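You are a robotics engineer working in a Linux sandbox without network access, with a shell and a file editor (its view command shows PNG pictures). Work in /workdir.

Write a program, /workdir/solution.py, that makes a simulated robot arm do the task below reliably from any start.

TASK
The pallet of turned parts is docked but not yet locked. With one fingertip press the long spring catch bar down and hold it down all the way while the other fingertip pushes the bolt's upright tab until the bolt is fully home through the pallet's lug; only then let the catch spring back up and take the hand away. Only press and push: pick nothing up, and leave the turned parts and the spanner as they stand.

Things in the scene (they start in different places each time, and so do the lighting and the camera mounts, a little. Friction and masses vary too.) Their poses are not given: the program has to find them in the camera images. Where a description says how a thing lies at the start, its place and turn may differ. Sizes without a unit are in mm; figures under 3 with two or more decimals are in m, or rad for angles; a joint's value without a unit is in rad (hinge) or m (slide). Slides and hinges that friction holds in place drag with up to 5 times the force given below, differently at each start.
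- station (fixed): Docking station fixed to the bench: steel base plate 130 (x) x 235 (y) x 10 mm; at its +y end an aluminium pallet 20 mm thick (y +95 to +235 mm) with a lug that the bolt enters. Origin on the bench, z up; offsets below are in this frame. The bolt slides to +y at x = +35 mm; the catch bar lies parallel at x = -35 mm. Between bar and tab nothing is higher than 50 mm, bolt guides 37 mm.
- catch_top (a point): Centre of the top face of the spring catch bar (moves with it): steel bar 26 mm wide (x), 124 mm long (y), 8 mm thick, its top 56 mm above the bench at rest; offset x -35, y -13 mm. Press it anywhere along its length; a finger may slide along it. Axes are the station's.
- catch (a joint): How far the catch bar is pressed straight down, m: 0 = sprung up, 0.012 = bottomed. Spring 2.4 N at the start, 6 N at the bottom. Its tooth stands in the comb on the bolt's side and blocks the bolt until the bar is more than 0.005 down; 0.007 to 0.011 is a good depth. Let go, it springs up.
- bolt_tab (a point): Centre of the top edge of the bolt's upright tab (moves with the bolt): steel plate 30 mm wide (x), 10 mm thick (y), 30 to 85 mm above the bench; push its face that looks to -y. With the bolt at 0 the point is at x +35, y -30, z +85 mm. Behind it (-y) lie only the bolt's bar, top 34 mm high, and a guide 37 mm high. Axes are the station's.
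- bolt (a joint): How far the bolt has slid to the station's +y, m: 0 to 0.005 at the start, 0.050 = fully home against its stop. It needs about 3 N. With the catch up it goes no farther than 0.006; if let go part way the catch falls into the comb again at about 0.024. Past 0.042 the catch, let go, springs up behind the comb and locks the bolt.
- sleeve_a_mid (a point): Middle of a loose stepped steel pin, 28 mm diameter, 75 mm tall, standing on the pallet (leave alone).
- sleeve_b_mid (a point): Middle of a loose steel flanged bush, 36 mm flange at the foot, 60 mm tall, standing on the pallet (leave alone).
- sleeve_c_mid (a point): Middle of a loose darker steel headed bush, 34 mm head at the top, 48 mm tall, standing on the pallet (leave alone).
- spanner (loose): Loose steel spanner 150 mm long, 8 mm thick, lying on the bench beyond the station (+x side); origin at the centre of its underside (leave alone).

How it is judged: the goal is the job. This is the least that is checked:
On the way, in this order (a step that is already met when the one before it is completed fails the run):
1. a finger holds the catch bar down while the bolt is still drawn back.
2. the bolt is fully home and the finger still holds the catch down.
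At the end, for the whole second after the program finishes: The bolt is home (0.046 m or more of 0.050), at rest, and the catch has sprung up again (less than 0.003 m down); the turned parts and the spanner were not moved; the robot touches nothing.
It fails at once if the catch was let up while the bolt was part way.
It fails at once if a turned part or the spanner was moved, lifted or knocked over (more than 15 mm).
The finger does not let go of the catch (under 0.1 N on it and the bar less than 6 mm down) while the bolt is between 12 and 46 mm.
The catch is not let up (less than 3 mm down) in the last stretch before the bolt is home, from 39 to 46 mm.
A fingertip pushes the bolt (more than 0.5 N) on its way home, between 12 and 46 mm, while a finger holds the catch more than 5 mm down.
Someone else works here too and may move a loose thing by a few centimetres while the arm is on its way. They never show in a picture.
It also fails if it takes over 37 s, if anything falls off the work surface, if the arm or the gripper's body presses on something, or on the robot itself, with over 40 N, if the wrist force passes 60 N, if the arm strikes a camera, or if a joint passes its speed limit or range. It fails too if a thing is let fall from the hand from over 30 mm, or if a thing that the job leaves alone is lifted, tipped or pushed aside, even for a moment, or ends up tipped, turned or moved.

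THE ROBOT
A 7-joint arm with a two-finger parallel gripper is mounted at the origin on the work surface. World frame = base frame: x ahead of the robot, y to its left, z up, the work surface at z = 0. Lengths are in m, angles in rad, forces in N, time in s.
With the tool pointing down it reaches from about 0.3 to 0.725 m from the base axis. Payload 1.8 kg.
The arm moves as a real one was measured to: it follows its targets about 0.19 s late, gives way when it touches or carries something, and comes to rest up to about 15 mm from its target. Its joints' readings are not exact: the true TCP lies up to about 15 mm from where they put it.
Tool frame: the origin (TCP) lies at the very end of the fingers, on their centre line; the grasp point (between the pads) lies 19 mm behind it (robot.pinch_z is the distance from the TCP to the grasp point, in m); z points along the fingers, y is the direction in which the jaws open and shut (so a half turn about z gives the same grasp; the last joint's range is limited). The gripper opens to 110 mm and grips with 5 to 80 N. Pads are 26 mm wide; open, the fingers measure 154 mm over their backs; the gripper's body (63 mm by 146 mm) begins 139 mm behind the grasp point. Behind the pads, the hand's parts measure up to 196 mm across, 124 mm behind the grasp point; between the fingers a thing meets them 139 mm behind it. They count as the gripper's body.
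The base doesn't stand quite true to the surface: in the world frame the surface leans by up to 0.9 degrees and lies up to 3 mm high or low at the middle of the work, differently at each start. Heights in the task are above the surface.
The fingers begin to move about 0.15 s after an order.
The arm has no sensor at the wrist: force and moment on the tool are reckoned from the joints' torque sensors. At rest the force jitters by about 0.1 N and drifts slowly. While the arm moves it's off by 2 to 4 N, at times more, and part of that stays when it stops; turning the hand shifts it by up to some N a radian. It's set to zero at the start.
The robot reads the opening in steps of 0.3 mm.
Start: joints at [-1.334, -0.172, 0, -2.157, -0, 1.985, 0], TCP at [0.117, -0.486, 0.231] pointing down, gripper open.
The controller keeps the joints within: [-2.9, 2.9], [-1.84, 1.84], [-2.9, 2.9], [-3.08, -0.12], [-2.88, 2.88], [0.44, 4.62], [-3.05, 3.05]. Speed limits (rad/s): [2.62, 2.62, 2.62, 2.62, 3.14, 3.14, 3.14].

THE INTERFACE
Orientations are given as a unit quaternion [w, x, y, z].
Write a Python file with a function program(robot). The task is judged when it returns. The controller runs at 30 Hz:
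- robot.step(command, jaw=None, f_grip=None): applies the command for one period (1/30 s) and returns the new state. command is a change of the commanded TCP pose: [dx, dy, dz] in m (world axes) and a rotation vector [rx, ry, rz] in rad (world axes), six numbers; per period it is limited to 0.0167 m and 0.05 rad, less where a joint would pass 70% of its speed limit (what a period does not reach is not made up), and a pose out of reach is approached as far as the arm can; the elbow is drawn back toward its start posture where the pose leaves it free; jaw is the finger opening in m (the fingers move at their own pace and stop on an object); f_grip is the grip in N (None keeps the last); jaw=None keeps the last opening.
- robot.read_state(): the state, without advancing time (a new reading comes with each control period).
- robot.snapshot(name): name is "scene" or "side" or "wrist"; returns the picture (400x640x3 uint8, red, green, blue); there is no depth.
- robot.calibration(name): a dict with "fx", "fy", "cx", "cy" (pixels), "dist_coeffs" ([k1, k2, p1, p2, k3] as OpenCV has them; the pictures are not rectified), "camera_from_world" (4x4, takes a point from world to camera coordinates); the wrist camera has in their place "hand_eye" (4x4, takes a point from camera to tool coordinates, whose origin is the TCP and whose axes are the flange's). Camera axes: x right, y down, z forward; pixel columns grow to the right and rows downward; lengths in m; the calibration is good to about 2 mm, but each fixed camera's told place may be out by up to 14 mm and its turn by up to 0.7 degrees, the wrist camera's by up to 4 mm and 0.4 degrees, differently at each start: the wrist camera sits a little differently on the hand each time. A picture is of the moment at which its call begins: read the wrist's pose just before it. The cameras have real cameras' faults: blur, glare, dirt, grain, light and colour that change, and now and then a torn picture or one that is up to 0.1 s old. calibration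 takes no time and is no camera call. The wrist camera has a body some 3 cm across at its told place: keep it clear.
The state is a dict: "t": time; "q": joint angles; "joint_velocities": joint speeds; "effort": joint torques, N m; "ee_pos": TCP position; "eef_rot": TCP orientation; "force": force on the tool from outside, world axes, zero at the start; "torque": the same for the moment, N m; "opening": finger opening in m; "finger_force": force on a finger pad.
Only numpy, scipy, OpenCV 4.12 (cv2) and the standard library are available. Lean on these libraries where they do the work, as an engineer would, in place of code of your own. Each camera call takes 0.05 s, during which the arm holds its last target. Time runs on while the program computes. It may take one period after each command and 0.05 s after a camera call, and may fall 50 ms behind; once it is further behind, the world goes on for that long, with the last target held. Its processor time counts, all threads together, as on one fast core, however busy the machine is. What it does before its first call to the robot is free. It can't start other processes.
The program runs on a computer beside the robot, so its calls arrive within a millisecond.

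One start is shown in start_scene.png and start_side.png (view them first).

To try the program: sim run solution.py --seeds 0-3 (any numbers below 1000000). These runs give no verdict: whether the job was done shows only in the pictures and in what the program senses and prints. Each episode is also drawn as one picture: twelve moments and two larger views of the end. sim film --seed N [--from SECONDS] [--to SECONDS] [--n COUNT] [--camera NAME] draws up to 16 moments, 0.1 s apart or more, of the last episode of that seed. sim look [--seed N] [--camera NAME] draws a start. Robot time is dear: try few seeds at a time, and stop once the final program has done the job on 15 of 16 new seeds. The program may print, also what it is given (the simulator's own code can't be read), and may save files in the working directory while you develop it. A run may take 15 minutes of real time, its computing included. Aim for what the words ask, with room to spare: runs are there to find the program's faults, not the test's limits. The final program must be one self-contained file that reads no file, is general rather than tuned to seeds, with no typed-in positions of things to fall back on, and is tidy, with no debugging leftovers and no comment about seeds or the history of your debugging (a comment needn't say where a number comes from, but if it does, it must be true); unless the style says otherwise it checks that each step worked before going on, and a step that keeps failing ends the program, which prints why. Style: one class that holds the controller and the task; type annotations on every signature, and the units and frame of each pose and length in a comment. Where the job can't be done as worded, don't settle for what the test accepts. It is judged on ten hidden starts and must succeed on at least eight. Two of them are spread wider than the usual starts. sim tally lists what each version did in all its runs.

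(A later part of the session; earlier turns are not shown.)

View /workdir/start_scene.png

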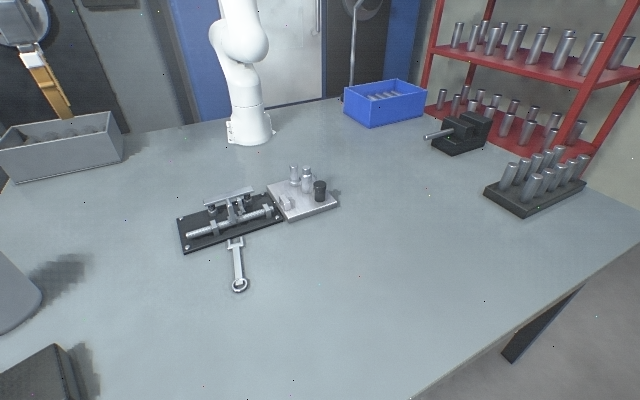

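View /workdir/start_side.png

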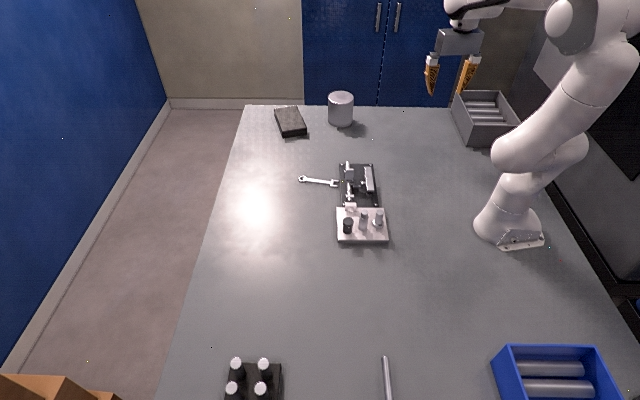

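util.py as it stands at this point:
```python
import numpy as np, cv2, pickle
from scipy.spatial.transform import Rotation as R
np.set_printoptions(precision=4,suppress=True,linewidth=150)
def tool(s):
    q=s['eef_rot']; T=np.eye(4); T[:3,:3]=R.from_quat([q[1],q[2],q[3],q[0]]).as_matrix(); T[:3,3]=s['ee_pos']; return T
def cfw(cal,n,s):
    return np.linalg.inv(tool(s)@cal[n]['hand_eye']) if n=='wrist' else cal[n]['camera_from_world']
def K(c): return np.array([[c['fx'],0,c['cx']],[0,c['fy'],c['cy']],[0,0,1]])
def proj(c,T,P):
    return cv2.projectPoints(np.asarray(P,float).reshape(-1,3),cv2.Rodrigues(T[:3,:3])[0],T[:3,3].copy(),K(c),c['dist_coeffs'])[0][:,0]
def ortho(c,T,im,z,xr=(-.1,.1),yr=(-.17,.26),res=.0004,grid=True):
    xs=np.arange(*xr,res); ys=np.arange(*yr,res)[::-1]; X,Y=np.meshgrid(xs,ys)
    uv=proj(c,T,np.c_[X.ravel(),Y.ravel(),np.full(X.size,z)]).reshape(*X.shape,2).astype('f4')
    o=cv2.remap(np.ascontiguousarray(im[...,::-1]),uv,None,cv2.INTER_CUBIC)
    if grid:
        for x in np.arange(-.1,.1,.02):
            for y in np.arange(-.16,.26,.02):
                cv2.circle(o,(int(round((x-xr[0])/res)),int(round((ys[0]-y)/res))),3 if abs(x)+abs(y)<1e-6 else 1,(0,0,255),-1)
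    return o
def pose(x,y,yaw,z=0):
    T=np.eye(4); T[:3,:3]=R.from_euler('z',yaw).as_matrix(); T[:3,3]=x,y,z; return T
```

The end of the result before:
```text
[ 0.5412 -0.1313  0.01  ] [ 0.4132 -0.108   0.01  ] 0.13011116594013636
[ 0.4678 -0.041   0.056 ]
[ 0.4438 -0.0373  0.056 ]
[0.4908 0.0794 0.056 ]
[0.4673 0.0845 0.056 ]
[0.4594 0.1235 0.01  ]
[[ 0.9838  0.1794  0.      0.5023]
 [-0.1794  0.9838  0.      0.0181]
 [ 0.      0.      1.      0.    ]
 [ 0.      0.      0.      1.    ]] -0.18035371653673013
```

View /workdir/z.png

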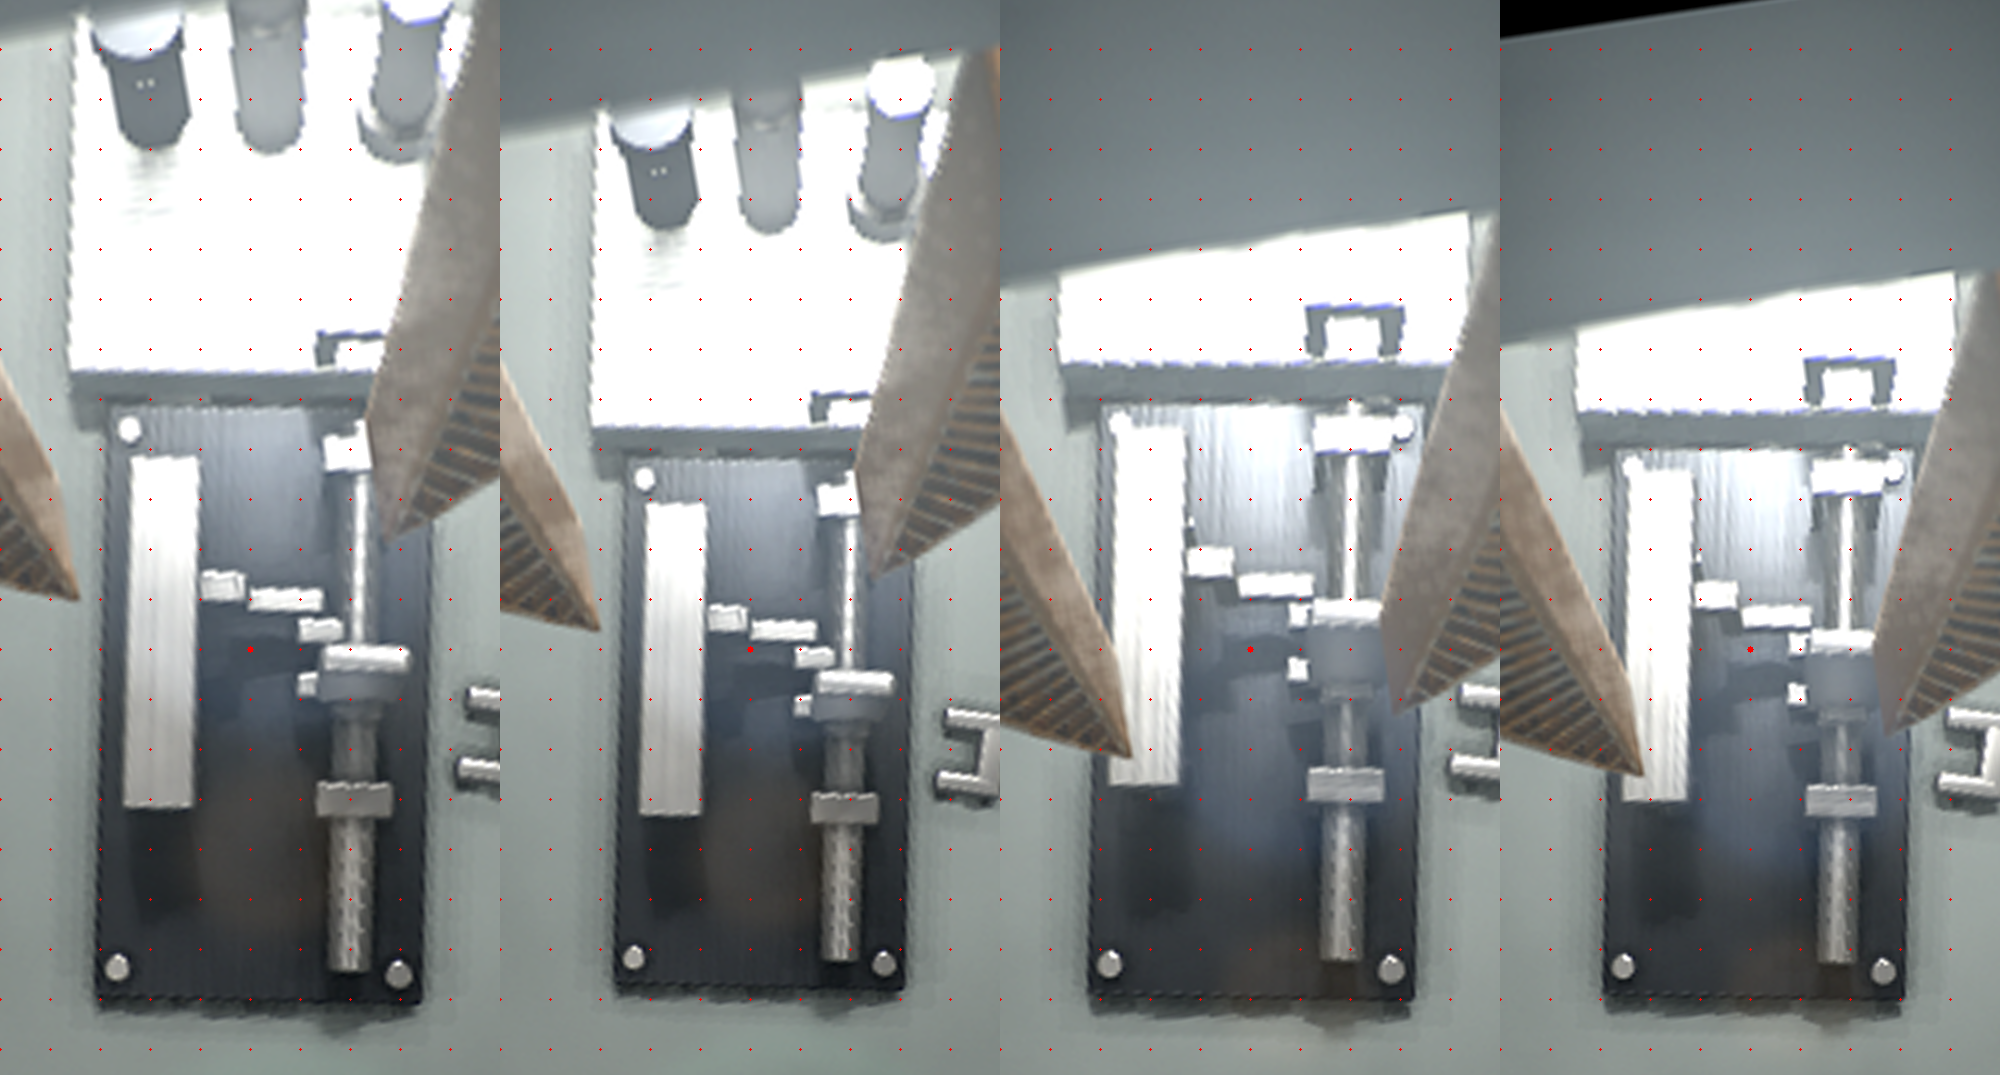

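```bash
cd /workdir; cat > coarse.py <<'E'
from util import *
from scipy import fft
import time
CELL=0.004; X0,Y0,NX,NY=0.10,-0.56,200,280
RECTS=[(-65,65,-148,87,10),(-80,80,95,235,20),(-48,-22,-75,49,56),(27,43,-130,80,27)]
YAWS=np.radians(np.arange(-75,76,3))
def templates():
    out=np.zeros((len(YAWS),len(RECTS),NY,NX),np.complex64); 
    for k,a in enumerate(YAWS):
        n=0
        for j,(x0,x1,y0,y1,z) in enumerate(RECTS):
            c=np.array([x0+1j*y0,x1+1j*y0,x1+1j*y1,x0+1j*y1])*1e-3*np.exp(1j*a)/CELL
            for p,q in zip(c,np.roll(c,-1)):
                m=int(abs(q-p)*2); pts=p+(q-p)*(np.arange(m)+.5)/m; n+=m
                np.add.at(out[k,j],(np.round(pts.imag).astype(int),np.round(pts.real).astype(int)),-((q-p)/abs(q-p))**2)
        out[k]/=n
    return np.conj(fft.fft2(out))
TT=templates()
def score(c,T,im):
    g=cv2.GaussianBlur(np.log(cv2.cvtColor(im,cv2.COLOR_RGB2GRAY).astype('f4')+20),(0,0),0.7)
    X,Y=np.meshgrid(X0+CELL*np.arange(NX),Y0+CELL*np.arange(NY)); F=[]
    for r in RECTS:
        uv=proj(c,T,np.c_[X.ravel(),Y.ravel(),np.full(X.size,r[4]*1e-3)]).reshape(NY,NX,2).astype('f4')
        o=cv2.remap(g,uv,None,cv2.INTER_LINEAR,borderMode=cv2.BORDER_REPLICATE)
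        G=(cv2.Sobel(o,-1,1,0)+1j*cv2.Sobel(o,-1,0,1))/8
        F.append(G*G/(abs(G)**2+0.03**2))
    F=fft.fft2(np.array(F,np.complex64))
    return fft.ifft2(np.einsum('kjyx,jyx->kyx',TT,F)).real
def peak(S):
    k,y,x=np.unravel_index(S.argmax(),S.shape); S2=S.copy(); S2[:,max(0,y-12):y+12,max(0,x-12):x+12]=0
    return np.array([X0+x*CELL,Y0+y*CELL,YAWS[k],S.max(),S2.max()])
if __name__=='__main__':
    D=pickle.load(open('data/p0.pkl','rb')); cal=D['cal']
    for n,s,im in D['shots']:
        t=time.time(); print(n,peak(score(cal[n],cfw(cal,n,s),im)),time.time()-t)
    for f in [f'pics/look_{i}.png' for i in range(1,7)]+['start_scene.png','start_side.png']:
        n='side' if 'side' in f else 'scene'
        print(f,peak(score(cal[n],cfw(cal,n,s),cv2.imread(f)[...,::-1].copy())))
E
python3 coarse.py
```

```text
scene [ 0.5     0.032  -0.2094  0.583   0.269 ] 0.4544684886932373
side [ 0.516   0.044  -0.2618  0.6688  0.3108] 0.35638928413391113
wrist [ 0.236  -0.224  -1.309   0.1651  0.1562] 0.3249187469482422
wrist [ 0.504   0.02   -0.2094  0.5492  0.2616] 0.37336063385009766
scene [ 0.5     0.032  -0.2094  0.5914  0.2801] 0.3570277690887451
side [ 0.516   0.044  -0.2618  0.6703  0.3105] 0.6011607646942139
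wrist [ 0.508   0.024  -0.2094  0.595   0.2901] 0.372328519821167
scene [ 0.5     0.032  -0.2094  0.5811  0.2801] 0.3354988098144531
side [ 0.516   0.044  -0.2618  0.6649  0.3263] 0.3387143611907959
wrist [ 0.508   0.028  -0.2094  0.4543  0.2601] 0.3064541816711426
scene [ 0.5     0.032  -0.2094  0.5819  0.266 ] 0.35244011878967285
side [ 0.516   0.044  -0.2618  0.6635  0.324 ] 0.31136488914489746
pics/look_1.png [ 0.68   -0.008   0.      0.6024  0.2975]
pics/look_2.png [ 0.5     0.032  -0.2094  0.583   0.269 ]
pics/look_3.png [ 0.616  -0.064   0.1047  0.599   0.2965]
pics/look_4.png [ 0.628  -0.06   -0.4189  0.4761  0.3164]
pics/look_5.png [ 0.628   0.104  -0.3142  0.5258  0.2769]
pics/look_6.png [ 0.628  -0.052  -0.4189  0.5283  0.2536]
start_scene.png [ 0.504  -0.208   0.0524  0.3767  0.3182]
start_side.png [ 0.484  -0.152   0.0524  0.664   0.3088]
```

```bash
cd /workdir; (cat util.py; sed -e '/^from util/d' -e '/^if __name__/,$d' coarse.py; cat <<'E'
import os
def program(robot):
    cal={n:robot.calibration(n) for n in('scene','side','wrist')}
    D={'cal':cal,'shots':[],'log':[]}
    s=robot.read_state()
    def snap(n):
        s=robot.read_state(); D['shots'].append((n,s,robot.snapshot(n))); return D['shots'][-1]
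    P=[]
    for n in('scene','side'):
        n,s,im=snap(n); P.append(peak(score(cal[n],cfw(cal,n,s),im))); print(n,P[-1])
    p=np.mean(P,0); S=pose(*p[:3]); D['S']=S
    cp=np.array(s['ee_pos']); cy=np.arctan2(*tool(s)[[1,0],0])
    def go(q,T,jaw=None,w=15):
        nonlocal cp,cy
        q=(S@np.r_[q,1])[:3]; y=p[2]+np.pi/2
        N=int(T*30); dp=q-cp; dr=[0,0,y-cy]; a0=0
        for i in range(1,N+1+w):
            u=min(1,i/N); a=u*u*(3-2*u)
            st=robot.step(np.r_[dp,dr]*(a-a0),jaw=jaw); 
            D['log'].append((st,cp+dp*a)); a0=a
        cp=q; cy=y
        print(round(st['t'],2),'err',np.array(st['ee_pos'])-cp,'F',np.array(st['force']),'q',np.array(st['q']))
    go([0,-0.13,0.17],3.8,0.11); snap('wrist')
    go([0,-0.13,0.09],0.8); snap('wrist')
    go([0,-0.06,0.11],0.8,0.064,25); snap('wrist');snap('scene');snap('side')
    k=len(os.listdir('data')); pickle.dump(D,open(f'data/p{os.getpid()}_{int(p[0]*1e3)}_{int(p[1]*1e3)}.pkl','wb'))
E
) > probe2.py; sim run probe2.py --seeds 1,4,5,7,8 ; ls data
```

```text
seed 1: ran (9.19 s, 0.31 s of it while the program computed)
  peaks (forces smoothed over 0.04 s; joint_speed as a share of its limit): {'wrist_N': 1.06, 'joint_speed': 0.2}
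  printed:
    scene [ 0.676   0.004  -0.0524  0.6369  0.2973]
    side [ 0.664   0.012  -0.0524  0.6759  0.2987]
    4.71 err [ 0.002   0.0015 -0.0004] F [-5.7179 10.0896 -1.1931] q [-0.3879  0.3993  0.2463 -1.5921 -0.1001  1.9983 -1.6256]
    6.06 err [-0.0019 -0.0009 -0.0014] F [-5.5134  9.1479  1.7067] q [-0.3013  0.4899  0.1431 -1.6496 -0.0886  2.1211 -1.6376]
    7.74 err [ 0.0099 -0.0023 -0.0027] F [-4.0531  8.7766  1.2355] q [-0.1603  0.4599  0.097  -1.6496 -0.0568  2.1216 -1.5706]
seed 4: ran (9.12 s, 0.23 s of it while the program computed)
  peaks (forces smoothed over 0.04 s; joint_speed as a share of its limit): {'wrist_N': 1.07, 'joint_speed': 0.17}
  printed:
    scene [ 0.576  -0.028  -0.4189  0.4868  0.269 ]
    side [ 0.592  -0.024  -0.4189  0.6883  0.3074]
    4.63 err [-0.0041  0.0056  0.001 ] F [8.4514 1.762  0.4252] q [-0.4746  0.0153  0.2103 -2.0996  0.0116  2.1105 -1.4044]
    5.98 err [-0.0006  0.0048 -0.0002] F [ 7.9644  3.6571 -0.129 ] q [-0.3976  0.1379  0.1344 -2.1671 -0.0045  2.2905 -1.4046]
    7.67 err [ 0.0043  0.0023 -0.0012] F [10.0059  2.782  -0.4958] q [-0.2566  0.1379  0.1147 -2.1201 -0.0045  2.2776 -1.2989]
seed 5: ran (9.22 s, 0.33 s of it while the program computed)
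  peaks (forces smoothed over 0.04 s; joint_speed as a share of its limit): {'wrist_N': 1.02, 'joint_speed': 0.18}
  printed:
    scene [ 0.62    0.124  -0.3142  0.6268  0.2977]
    side [ 0.62    0.128  -0.3142  0.6614  0.3196]
    4.73 err [-0.0007  0.0034  0.0001] F [ 2.0037 -7.2406  1.8669] q [-0.2568  0.1051  0.2687 -1.9958 -0.0191  2.1075 -1.2192]
    6.08 err [-0.0015  0.0037 -0.0006] F [ 2.7695 -7.6023  0.9756] q [-0.1559  0.2194  0.1658 -2.0565 -0.029   2.2598 -1.22  ]
    7.77 err [0.0022 0.001  0.0004] F [-0.0616 -7.0792 -1.1658] q [-0.0019  0.2412  0.1207 -1.9727 -0.029   2.2338 -1.1311]
seed 7: ran (9.02 s, 0.13 s of it while the program computed)
  peaks (forces smoothed over 0.04 s; joint_speed as a share of its limit): {'wrist_N': 1.03, 'joint_speed': 0.21}
  printed:
    scene [0.58   0.032  0.0524 0.5685 0.3077]
    side [0.592  0.032  0.0524 0.74   0.2946]
    4.53 err [ 0.0008  0.0037 -0.0003] F [-4.9769 -1.7905  0.3158] q [-0.3842  0.1663  0.2329 -1.917  -0.0308  2.0933 -1.746 ]
    5.88 err [-0.0013  0.0045 -0.0008] F [-4.8899 -0.6193  0.2692] q [-0.2972  0.2761  0.1422 -1.9743 -0.0323  2.2332 -1.7472]
    7.57 err [ 0.0103 -0.001  -0.0029] F [-4.2286 -1.5992  1.7306] q [-0.1557  0.2327  0.1126 -1.991  -0.0323  2.2335 -1.6605]
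seed 8: ran (8.97 s, 0.08 s of it while the program computed)
  peaks (forces smoothed over 0.04 s; joint_speed as a share of its limit): {'wrist_N': 1.06, 'joint_speed': 0.23}
  printed:
    scene [0.544  0.08   0.3142 0.5598 0.2767]
    side [0.508  0.08   0.3142 0.691  0.31  ]
    4.48 err [-0.0028  0.0043  0.0002] F [ 6.3907 11.0941 -0.4805] q [-0.2938  0.0681  0.2211 -2.0387 -0.0019  2.1078 -1.9391]
    5.83 err [-0.0018  0.0043 -0.0006] F [ 7.1382 11.3682  0.5405] q [-0.2121  0.186   0.139  -2.102  -0.0142  2.2712 -1.9397]
    7.52 err [ 0.0084 -0.0001 -0.0024] F [ 7.7283 10.804  -0.9589] q [-0.076   0.1086  0.1181 -2.1586 -0.0142  2.2714 -1.845 ]
seed 1 drawn, picture: /workdir/pics/film_6_1.png
seed 4 drawn, picture: /workdir/pics/film_6_4.png
seed 5 drawn, picture: /workdir/pics/film_6_5.png
seed 7 drawn, picture: /workdir/pics/film_6_7.png
seed 8 drawn, picture: /workdir/pics/film_6_8.png
5 run
p0.pkl
p2681_620_126.pkl
p2683_584_-26.pkl
p2685_586_31.pkl
p2686_670_8.pkl
p4186_526_79.pkl
```

```bash
cd /workdir; python3 -c "
import cv2,numpy as np,pickle,glob
rows=[]
for f in sorted(glob.glob('data/p*_*.pkl')):
    D=pickle.load(open(f,'rb'))
    rows.append(np.hstack([cv2.resize(x[2][0:340,170:490,::-1],None,fx=1.2,fy=1.2) for x in D['shots'] if x[0]=='wrist']).transpose(0,1,2))
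    rows[-1]=np.vstack(np.hsplit(rows[-1],3))
cv2.imwrite('m.png',np.hstack(rows))
"
```

View /workdir/m.png

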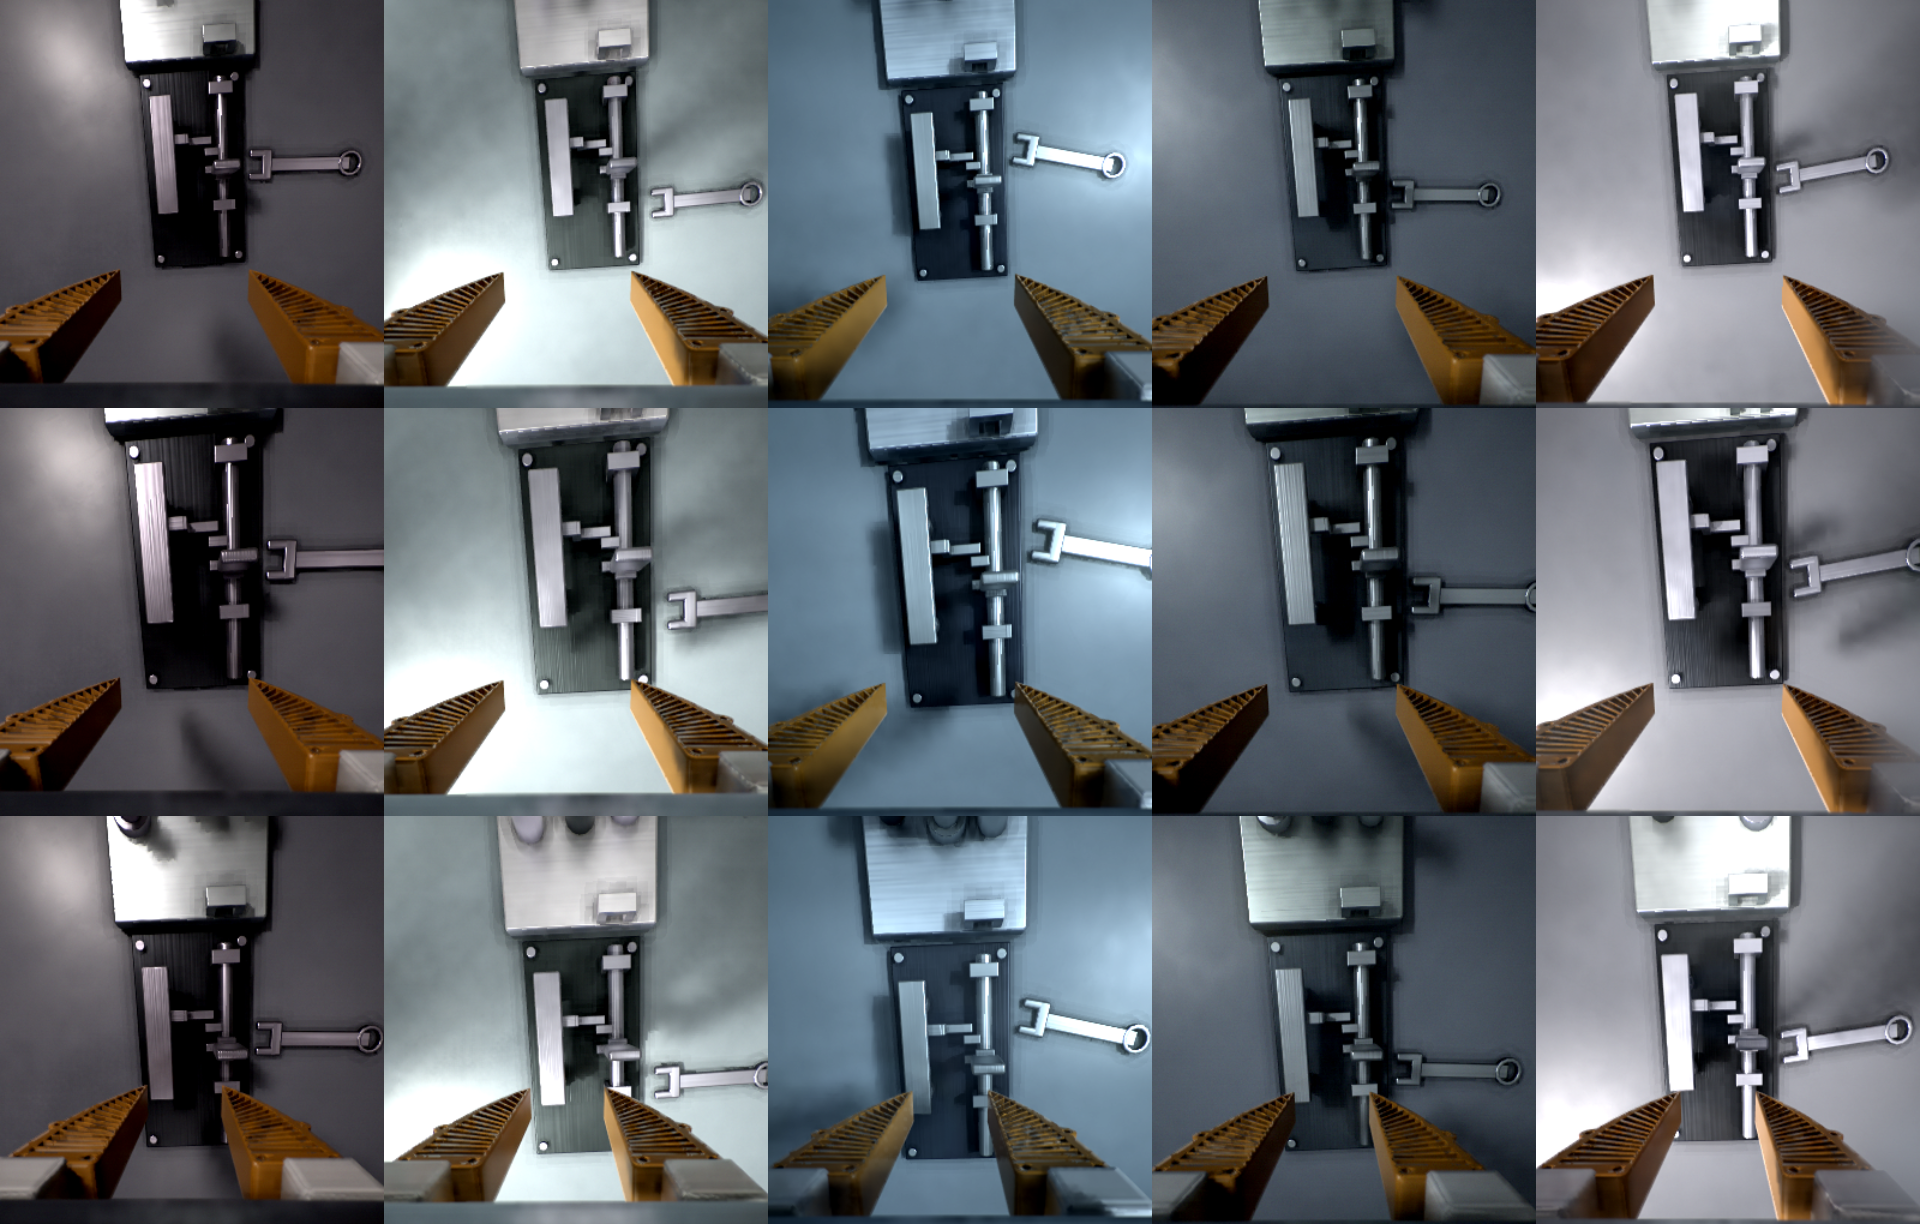

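```bash
cd /workdir; cat > fine.py <<'E'
from util import *
from coarse import *
from scipy.optimize import least_squares
import glob
# name: x0,x1,y0,y1,z,sides(S,E,N,W),polarity(+1 bright inside)
M={'plate':(-65,65,-148,87,10,'SEW',-1),'pallet':(-80,80,95,235,20,'SEW',0),'bar':(-48,-22,-75,49,56,'SENW',1),
   'g1':(21,49,-74,-62,37,'SENW',1),'g2':(21,49,62,74,37,'SENW',1),'lug':(18,52,101,121,42,'S',1)}
def pieces(M):
    A,B,pol,nm=[],[],[],[]
    for k,(x0,x1,y0,y1,z,sd,p) in M.items():
        c=np.array([[x0,y0,z],[x1,y0,z],[x1,y1,z],[x0,y1,z]])*1e-3
        for i,s in enumerate('SENW'):
            if s not in sd: continue
            a,b=c[i],c[(i+1)%4]; L=np.linalg.norm(b-a); d=(b-a)/L; a=a+d*.002; b=b-d*.002
            n=max(1,round(L/.016)); e=np.linspace(a,b,n+1)
            A+=list(e[:-1]);B+=list(e[1:]);pol+=[p]*n;nm+=[k+s]*n
    return np.array(A),np.array(B),np.array(pol),np.array(nm)
def mk(v):
    T=np.eye(4); T[:3,:3]=R.from_rotvec(v[3:6]).as_matrix(); T[:3,3]=v[:3]; return T
def mask(c,op):
    m=np.zeros((400,640),'u1'); Tc=np.linalg.inv(c['hand_eye'])
    for sg in(-1,1):
        P=[[x,sg*(op/2+y),z] for x in(-.013,.013) for y,z in((0,0),(0.015,-.04),(0,-.12),(.03,-.12))]
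        cv2.fillConvexPoly(m,cv2.convexHull(proj(c,Tc,P).astype('i4')),1)
    m[330:]=1; m[:2]=1
    return cv2.dilate(m,np.ones((11,11)))
def fit(c,T,im,S,op,M=M):
    A,B,pol,nm=pieces(M); g=np.sqrt(cv2.cvtColor(im,cv2.COLOR_RGB2GRAY).astype('f4')+10); g=cv2.GaussianBlur(g,(0,0),.6); mk_=mask(c,op)
    v=np.zeros(6); mid=(A+B)/2
    for rad in(6,4,2.5,2):
        TS=T@S@mk(v); a,b=proj(c,TS,A),proj(c,TS,B); t=(b-a)/np.linalg.norm(b-a,axis=1)[:,None]; n=np.c_[t[:,1],-t[:,0]]
        off=np.arange(-rad-.5,rad+.51,.25); u=np.linspace(0,1,9)
        P=(a[:,None,None]+(b-a)[:,None,None]*u[None,:,None,None]+n[:,None,None]*off[None,None,:,None]).astype('f4')
        pr=cv2.remap(g,P.reshape(len(a),-1,2),None,cv2.INTER_CUBIC).reshape(P.shape[:3]).mean(1)
        hid=cv2.remap(mk_,P[:,:,len(off)//2].copy(),None,cv2.INTER_NEAREST,borderValue=1).any(1)
        d=pr[:,4:]-pr[:,:-4]; d=np.where(pol[:,None]==0,abs(d),d*pol[:,None]); k=d.argmax(1); st=d.max(1)
        ok=~hid&(k>0)&(k<d.shape[1]-1)&(st>.25)
        tgt=proj(c,TS,mid)+n*off[2:-2][k][:,None]
        def res(v): return ((proj(c,T@S@mk(v),mid)-tgt)*n).sum(1)
        v=least_squares(lambda v:np.r_[res(v)[ok],v[3:5]/.015*.5],v,loss='cauchy',f_scale=rad/4,x_scale=[1e-3]*3+[1e-2]*3).x
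    r=res(v); mmpx=1/((proj(c,TS,mid+np.cross([0,0,1],B-A)/np.linalg.norm(B-A,axis=1)[:,None]*1e-3)-proj(c,TS,mid))*n).sum(1)
    return S@mk(v),dict(r=r,ok=ok,hid=hid,nm=nm,out=r*mmpx,tgt=tgt,st=st)
def local(c,T,im,S):
    p=peak(score(c,T,im)); return pose(*p[:3]),p
if __name__=='__main__':
    acc={}; vis=[]
    for f in sorted(glob.glob('data/p*_*.pkl')):
        D=pickle.load(open(f,'rb')); cal=D['cal']; c=cal['wrist']; col=[]
        for n,s,im in D['shots']:
            if n!='wrist': continue
            T=cfw(cal,n,s); S,p=local(c,T,im,D['S']); S,I=fit(c,T,im,S,s['opening'])
            print(f[-14:],p,S[:3,3]*1e3,R.from_matrix(S[:3,:3]).as_euler('xyz',degrees=True),(I['ok']&(abs(I['r'])<1)).sum(),(~I['hid']).sum(),np.median(abs(I['r'][I['ok']])).round(2))
            for k in set(I['nm']): acc.setdefault(k,[]).extend(I['out'][I['ok']&(I['nm']==k)])
            col.append(ortho(c,T@S,im,[.01,.037,.042][len(col)],yr=(-.17,.15)))
        vis.append(np.hstack(col))
    for k in sorted(acc): print(k,len(acc[k]),np.percentile(acc[k],[25,50,75]).round(2))
    cv2.imwrite('z.png',np.vstack(vis[1:3]))
E
python3 fine.py
```

View /workdir/z.png

```text
81_620_126.pkl [ 0.632   0.128  -0.2618  0.6226  0.3809] [633.072  127.3344   9.1322] [  1.0015  -1.5969 -16.3213] 63 87 0.6
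81_620_126.pkl [ 0.628   0.132  -0.2618  0.5483  0.4201] [631.4934 129.6904  13.6702] [  1.1522  -3.646  -15.5571] 44 70 0.17
81_620_126.pkl [ 0.632   0.132  -0.2618  0.4643  0.4203] [633.5809 130.5386   6.101 ] [  0.7246  -2.4853 -15.4813] 50 73 0.32
83_584_-26.pkl [ 0.6    -0.032  -0.3665  0.6462  0.2894] [601.5037 -31.485    4.7567] [ -0.7067  -1.1038 -21.5106] 81 88 0.24
83_584_-26.pkl [ 0.6    -0.028  -0.3665  0.6013  0.4293] [600.6036 -28.6872   5.0295] [ -0.3593  -1.2045 -21.4321] 68 77 0.23
83_584_-26.pkl [ 0.604  -0.028  -0.3665  0.5411  0.3396] [604.1777 -29.3058   5.243 ] [ -0.71    -1.3069 -21.46  ] 59 75 0.24
685_586_31.pkl [0.592  0.02   0.1047 0.6503 0.387 ] [592.8802  20.2429   6.0486] [-0.2719 -1.0796  5.378 ] 68 90 0.26
685_586_31.pkl [0.592  0.024  0.1047 0.6142 0.3571] [591.4844  23.0856   6.7104] [ 0.     -1.5085  5.6055] 58 78 0.32
685_586_31.pkl [0.596  0.024  0.1047 0.4871 0.4344] [594.4707  25.0069   7.0725] [-1.662  -0.7618  5.0761] 58 70 0.36
2686_670_8.pkl [0.668  0.004  0.     0.5878 0.3944] [671.6523   5.8534   7.2051] [-0.2933 -1.3853 -1.0511] 54 88 0.49
2686_670_8.pkl [0.672  0.008  0.     0.5478 0.3924] [671.4856   8.6862   9.0217] [-0.4032 -3.0019 -1.3328] 42 72 0.53
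2686_670_8.pkl [ 0.668   0.008  -0.0524  0.5091  0.423 ] [673.1784   8.0234   3.8789] [-1.0513 -2.5413 -0.1339] 51 72 0.42
186_526_79.pkl [0.52   0.088  0.3142 0.6483 0.3069] [522.3771  87.6712   3.3028] [-0.6656 -1.2864 19.7057] 77 87 0.24
186_526_79.pkl [0.52   0.092  0.3142 0.5965 0.4355] [520.534   89.9341   3.5181] [-0.872  -1.3336 19.8562] 68 76 0.21
186_526_79.pkl [0.52   0.092  0.3142 0.5453 0.3681] [523.3016  92.1935   4.3514] [-1.9181 -1.6113 20.0774] 61 74 0.23
barE 120 [-0.82 -0.56 -0.23]
barN 24 [-0.67 -0.3  -0.06]
barS 23 [-1.07 -0.69 -0.33]
barW 106 [-0.57 -0.32 -0.08]
g1E 11 [0.14 0.73 0.82]
g1N 25 [-1.45 -0.94 -0.66]
g1S 22 [0.01 0.84 1.23]
g1W 14 [-0.36 -0.01  0.32]
g2E 2 [0.64 0.76 0.87]
g2N 7 [-1.43 -1.12 -0.5 ]
Traceback (most recent call last):
  File "/workdir/fine.py", line 56, in <module>
    for k in sorted(acc): print(k,len(acc[k]),np.percentile(acc[k],[25,50,75]).round(2))
                                              ~~~~~~~~~~~~~^^^^^^^^^^^^^^^^^^^
IndexError: index -1 is out of bounds for axis 0 with size 0
```

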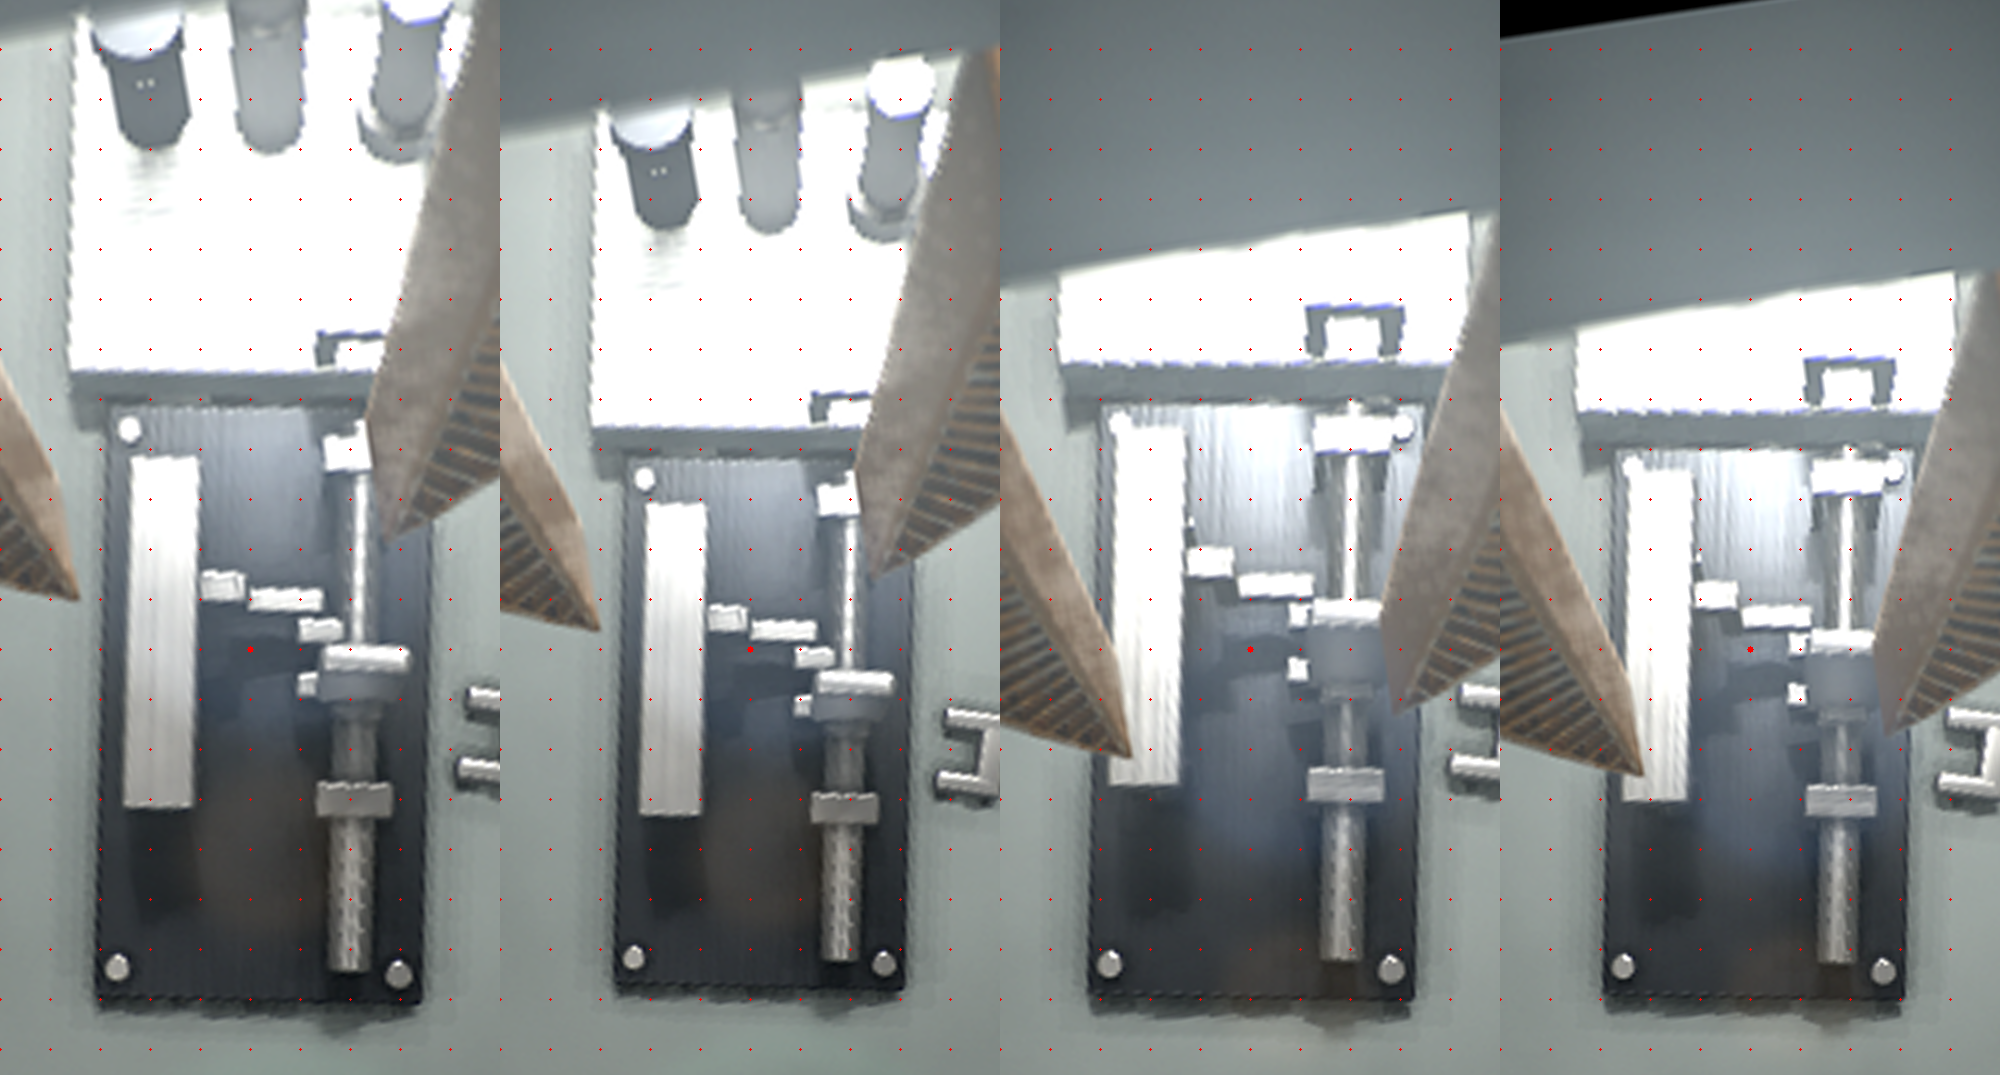

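```bash
cd /workdir; sed -i 's/np.percentile(acc\[k\],/np.percentile(acc[k] or [0],/' fine.py; python3 fine.py | tail -22
```

View /workdir/z.png

```text
186_526_79.pkl [0.52   0.088  0.3142 0.6483 0.3069] [522.3771  87.6712   3.3028] [-0.6656 -1.2864 19.7057] 77 87 0.24
186_526_79.pkl [0.52   0.092  0.3142 0.5965 0.4355] [520.534   89.9341   3.5181] [-0.872  -1.3336 19.8562] 68 76 0.21
186_526_79.pkl [0.52   0.092  0.3142 0.5453 0.3681] [523.3016  92.1935   4.3514] [-1.9181 -1.6113 20.0774] 61 74 0.23
barE 120 [-0.82 -0.56 -0.23]
barN 24 [-0.67 -0.3  -0.06]
barS 23 [-1.07 -0.69 -0.33]
barW 106 [-0.57 -0.32 -0.08]
g1E 11 [0.14 0.73 0.82]
g1N 25 [-1.45 -0.94 -0.66]
g1S 22 [0.01 0.84 1.23]
g1W 14 [-0.36 -0.01  0.32]
g2E 2 [0.64 0.76 0.87]
g2N 7 [-1.43 -1.12 -0.5 ]
g2S 0 [0. 0. 0.]
g2W 9 [0.16 0.23 0.52]
lugS 20 [0.27 0.68 1.36]
palletE 33 [-0.98 -0.29 -0.06]
palletS 121 [-0.84 -0.23  0.  ]
palletW 42 [-1.02 -0.26 -0.1 ]
plateE 172 [-0.2   0.19  0.76]
plateS 98 [-0.35 -0.    0.08]
plateW 185 [-0.07  0.06  0.38]
```

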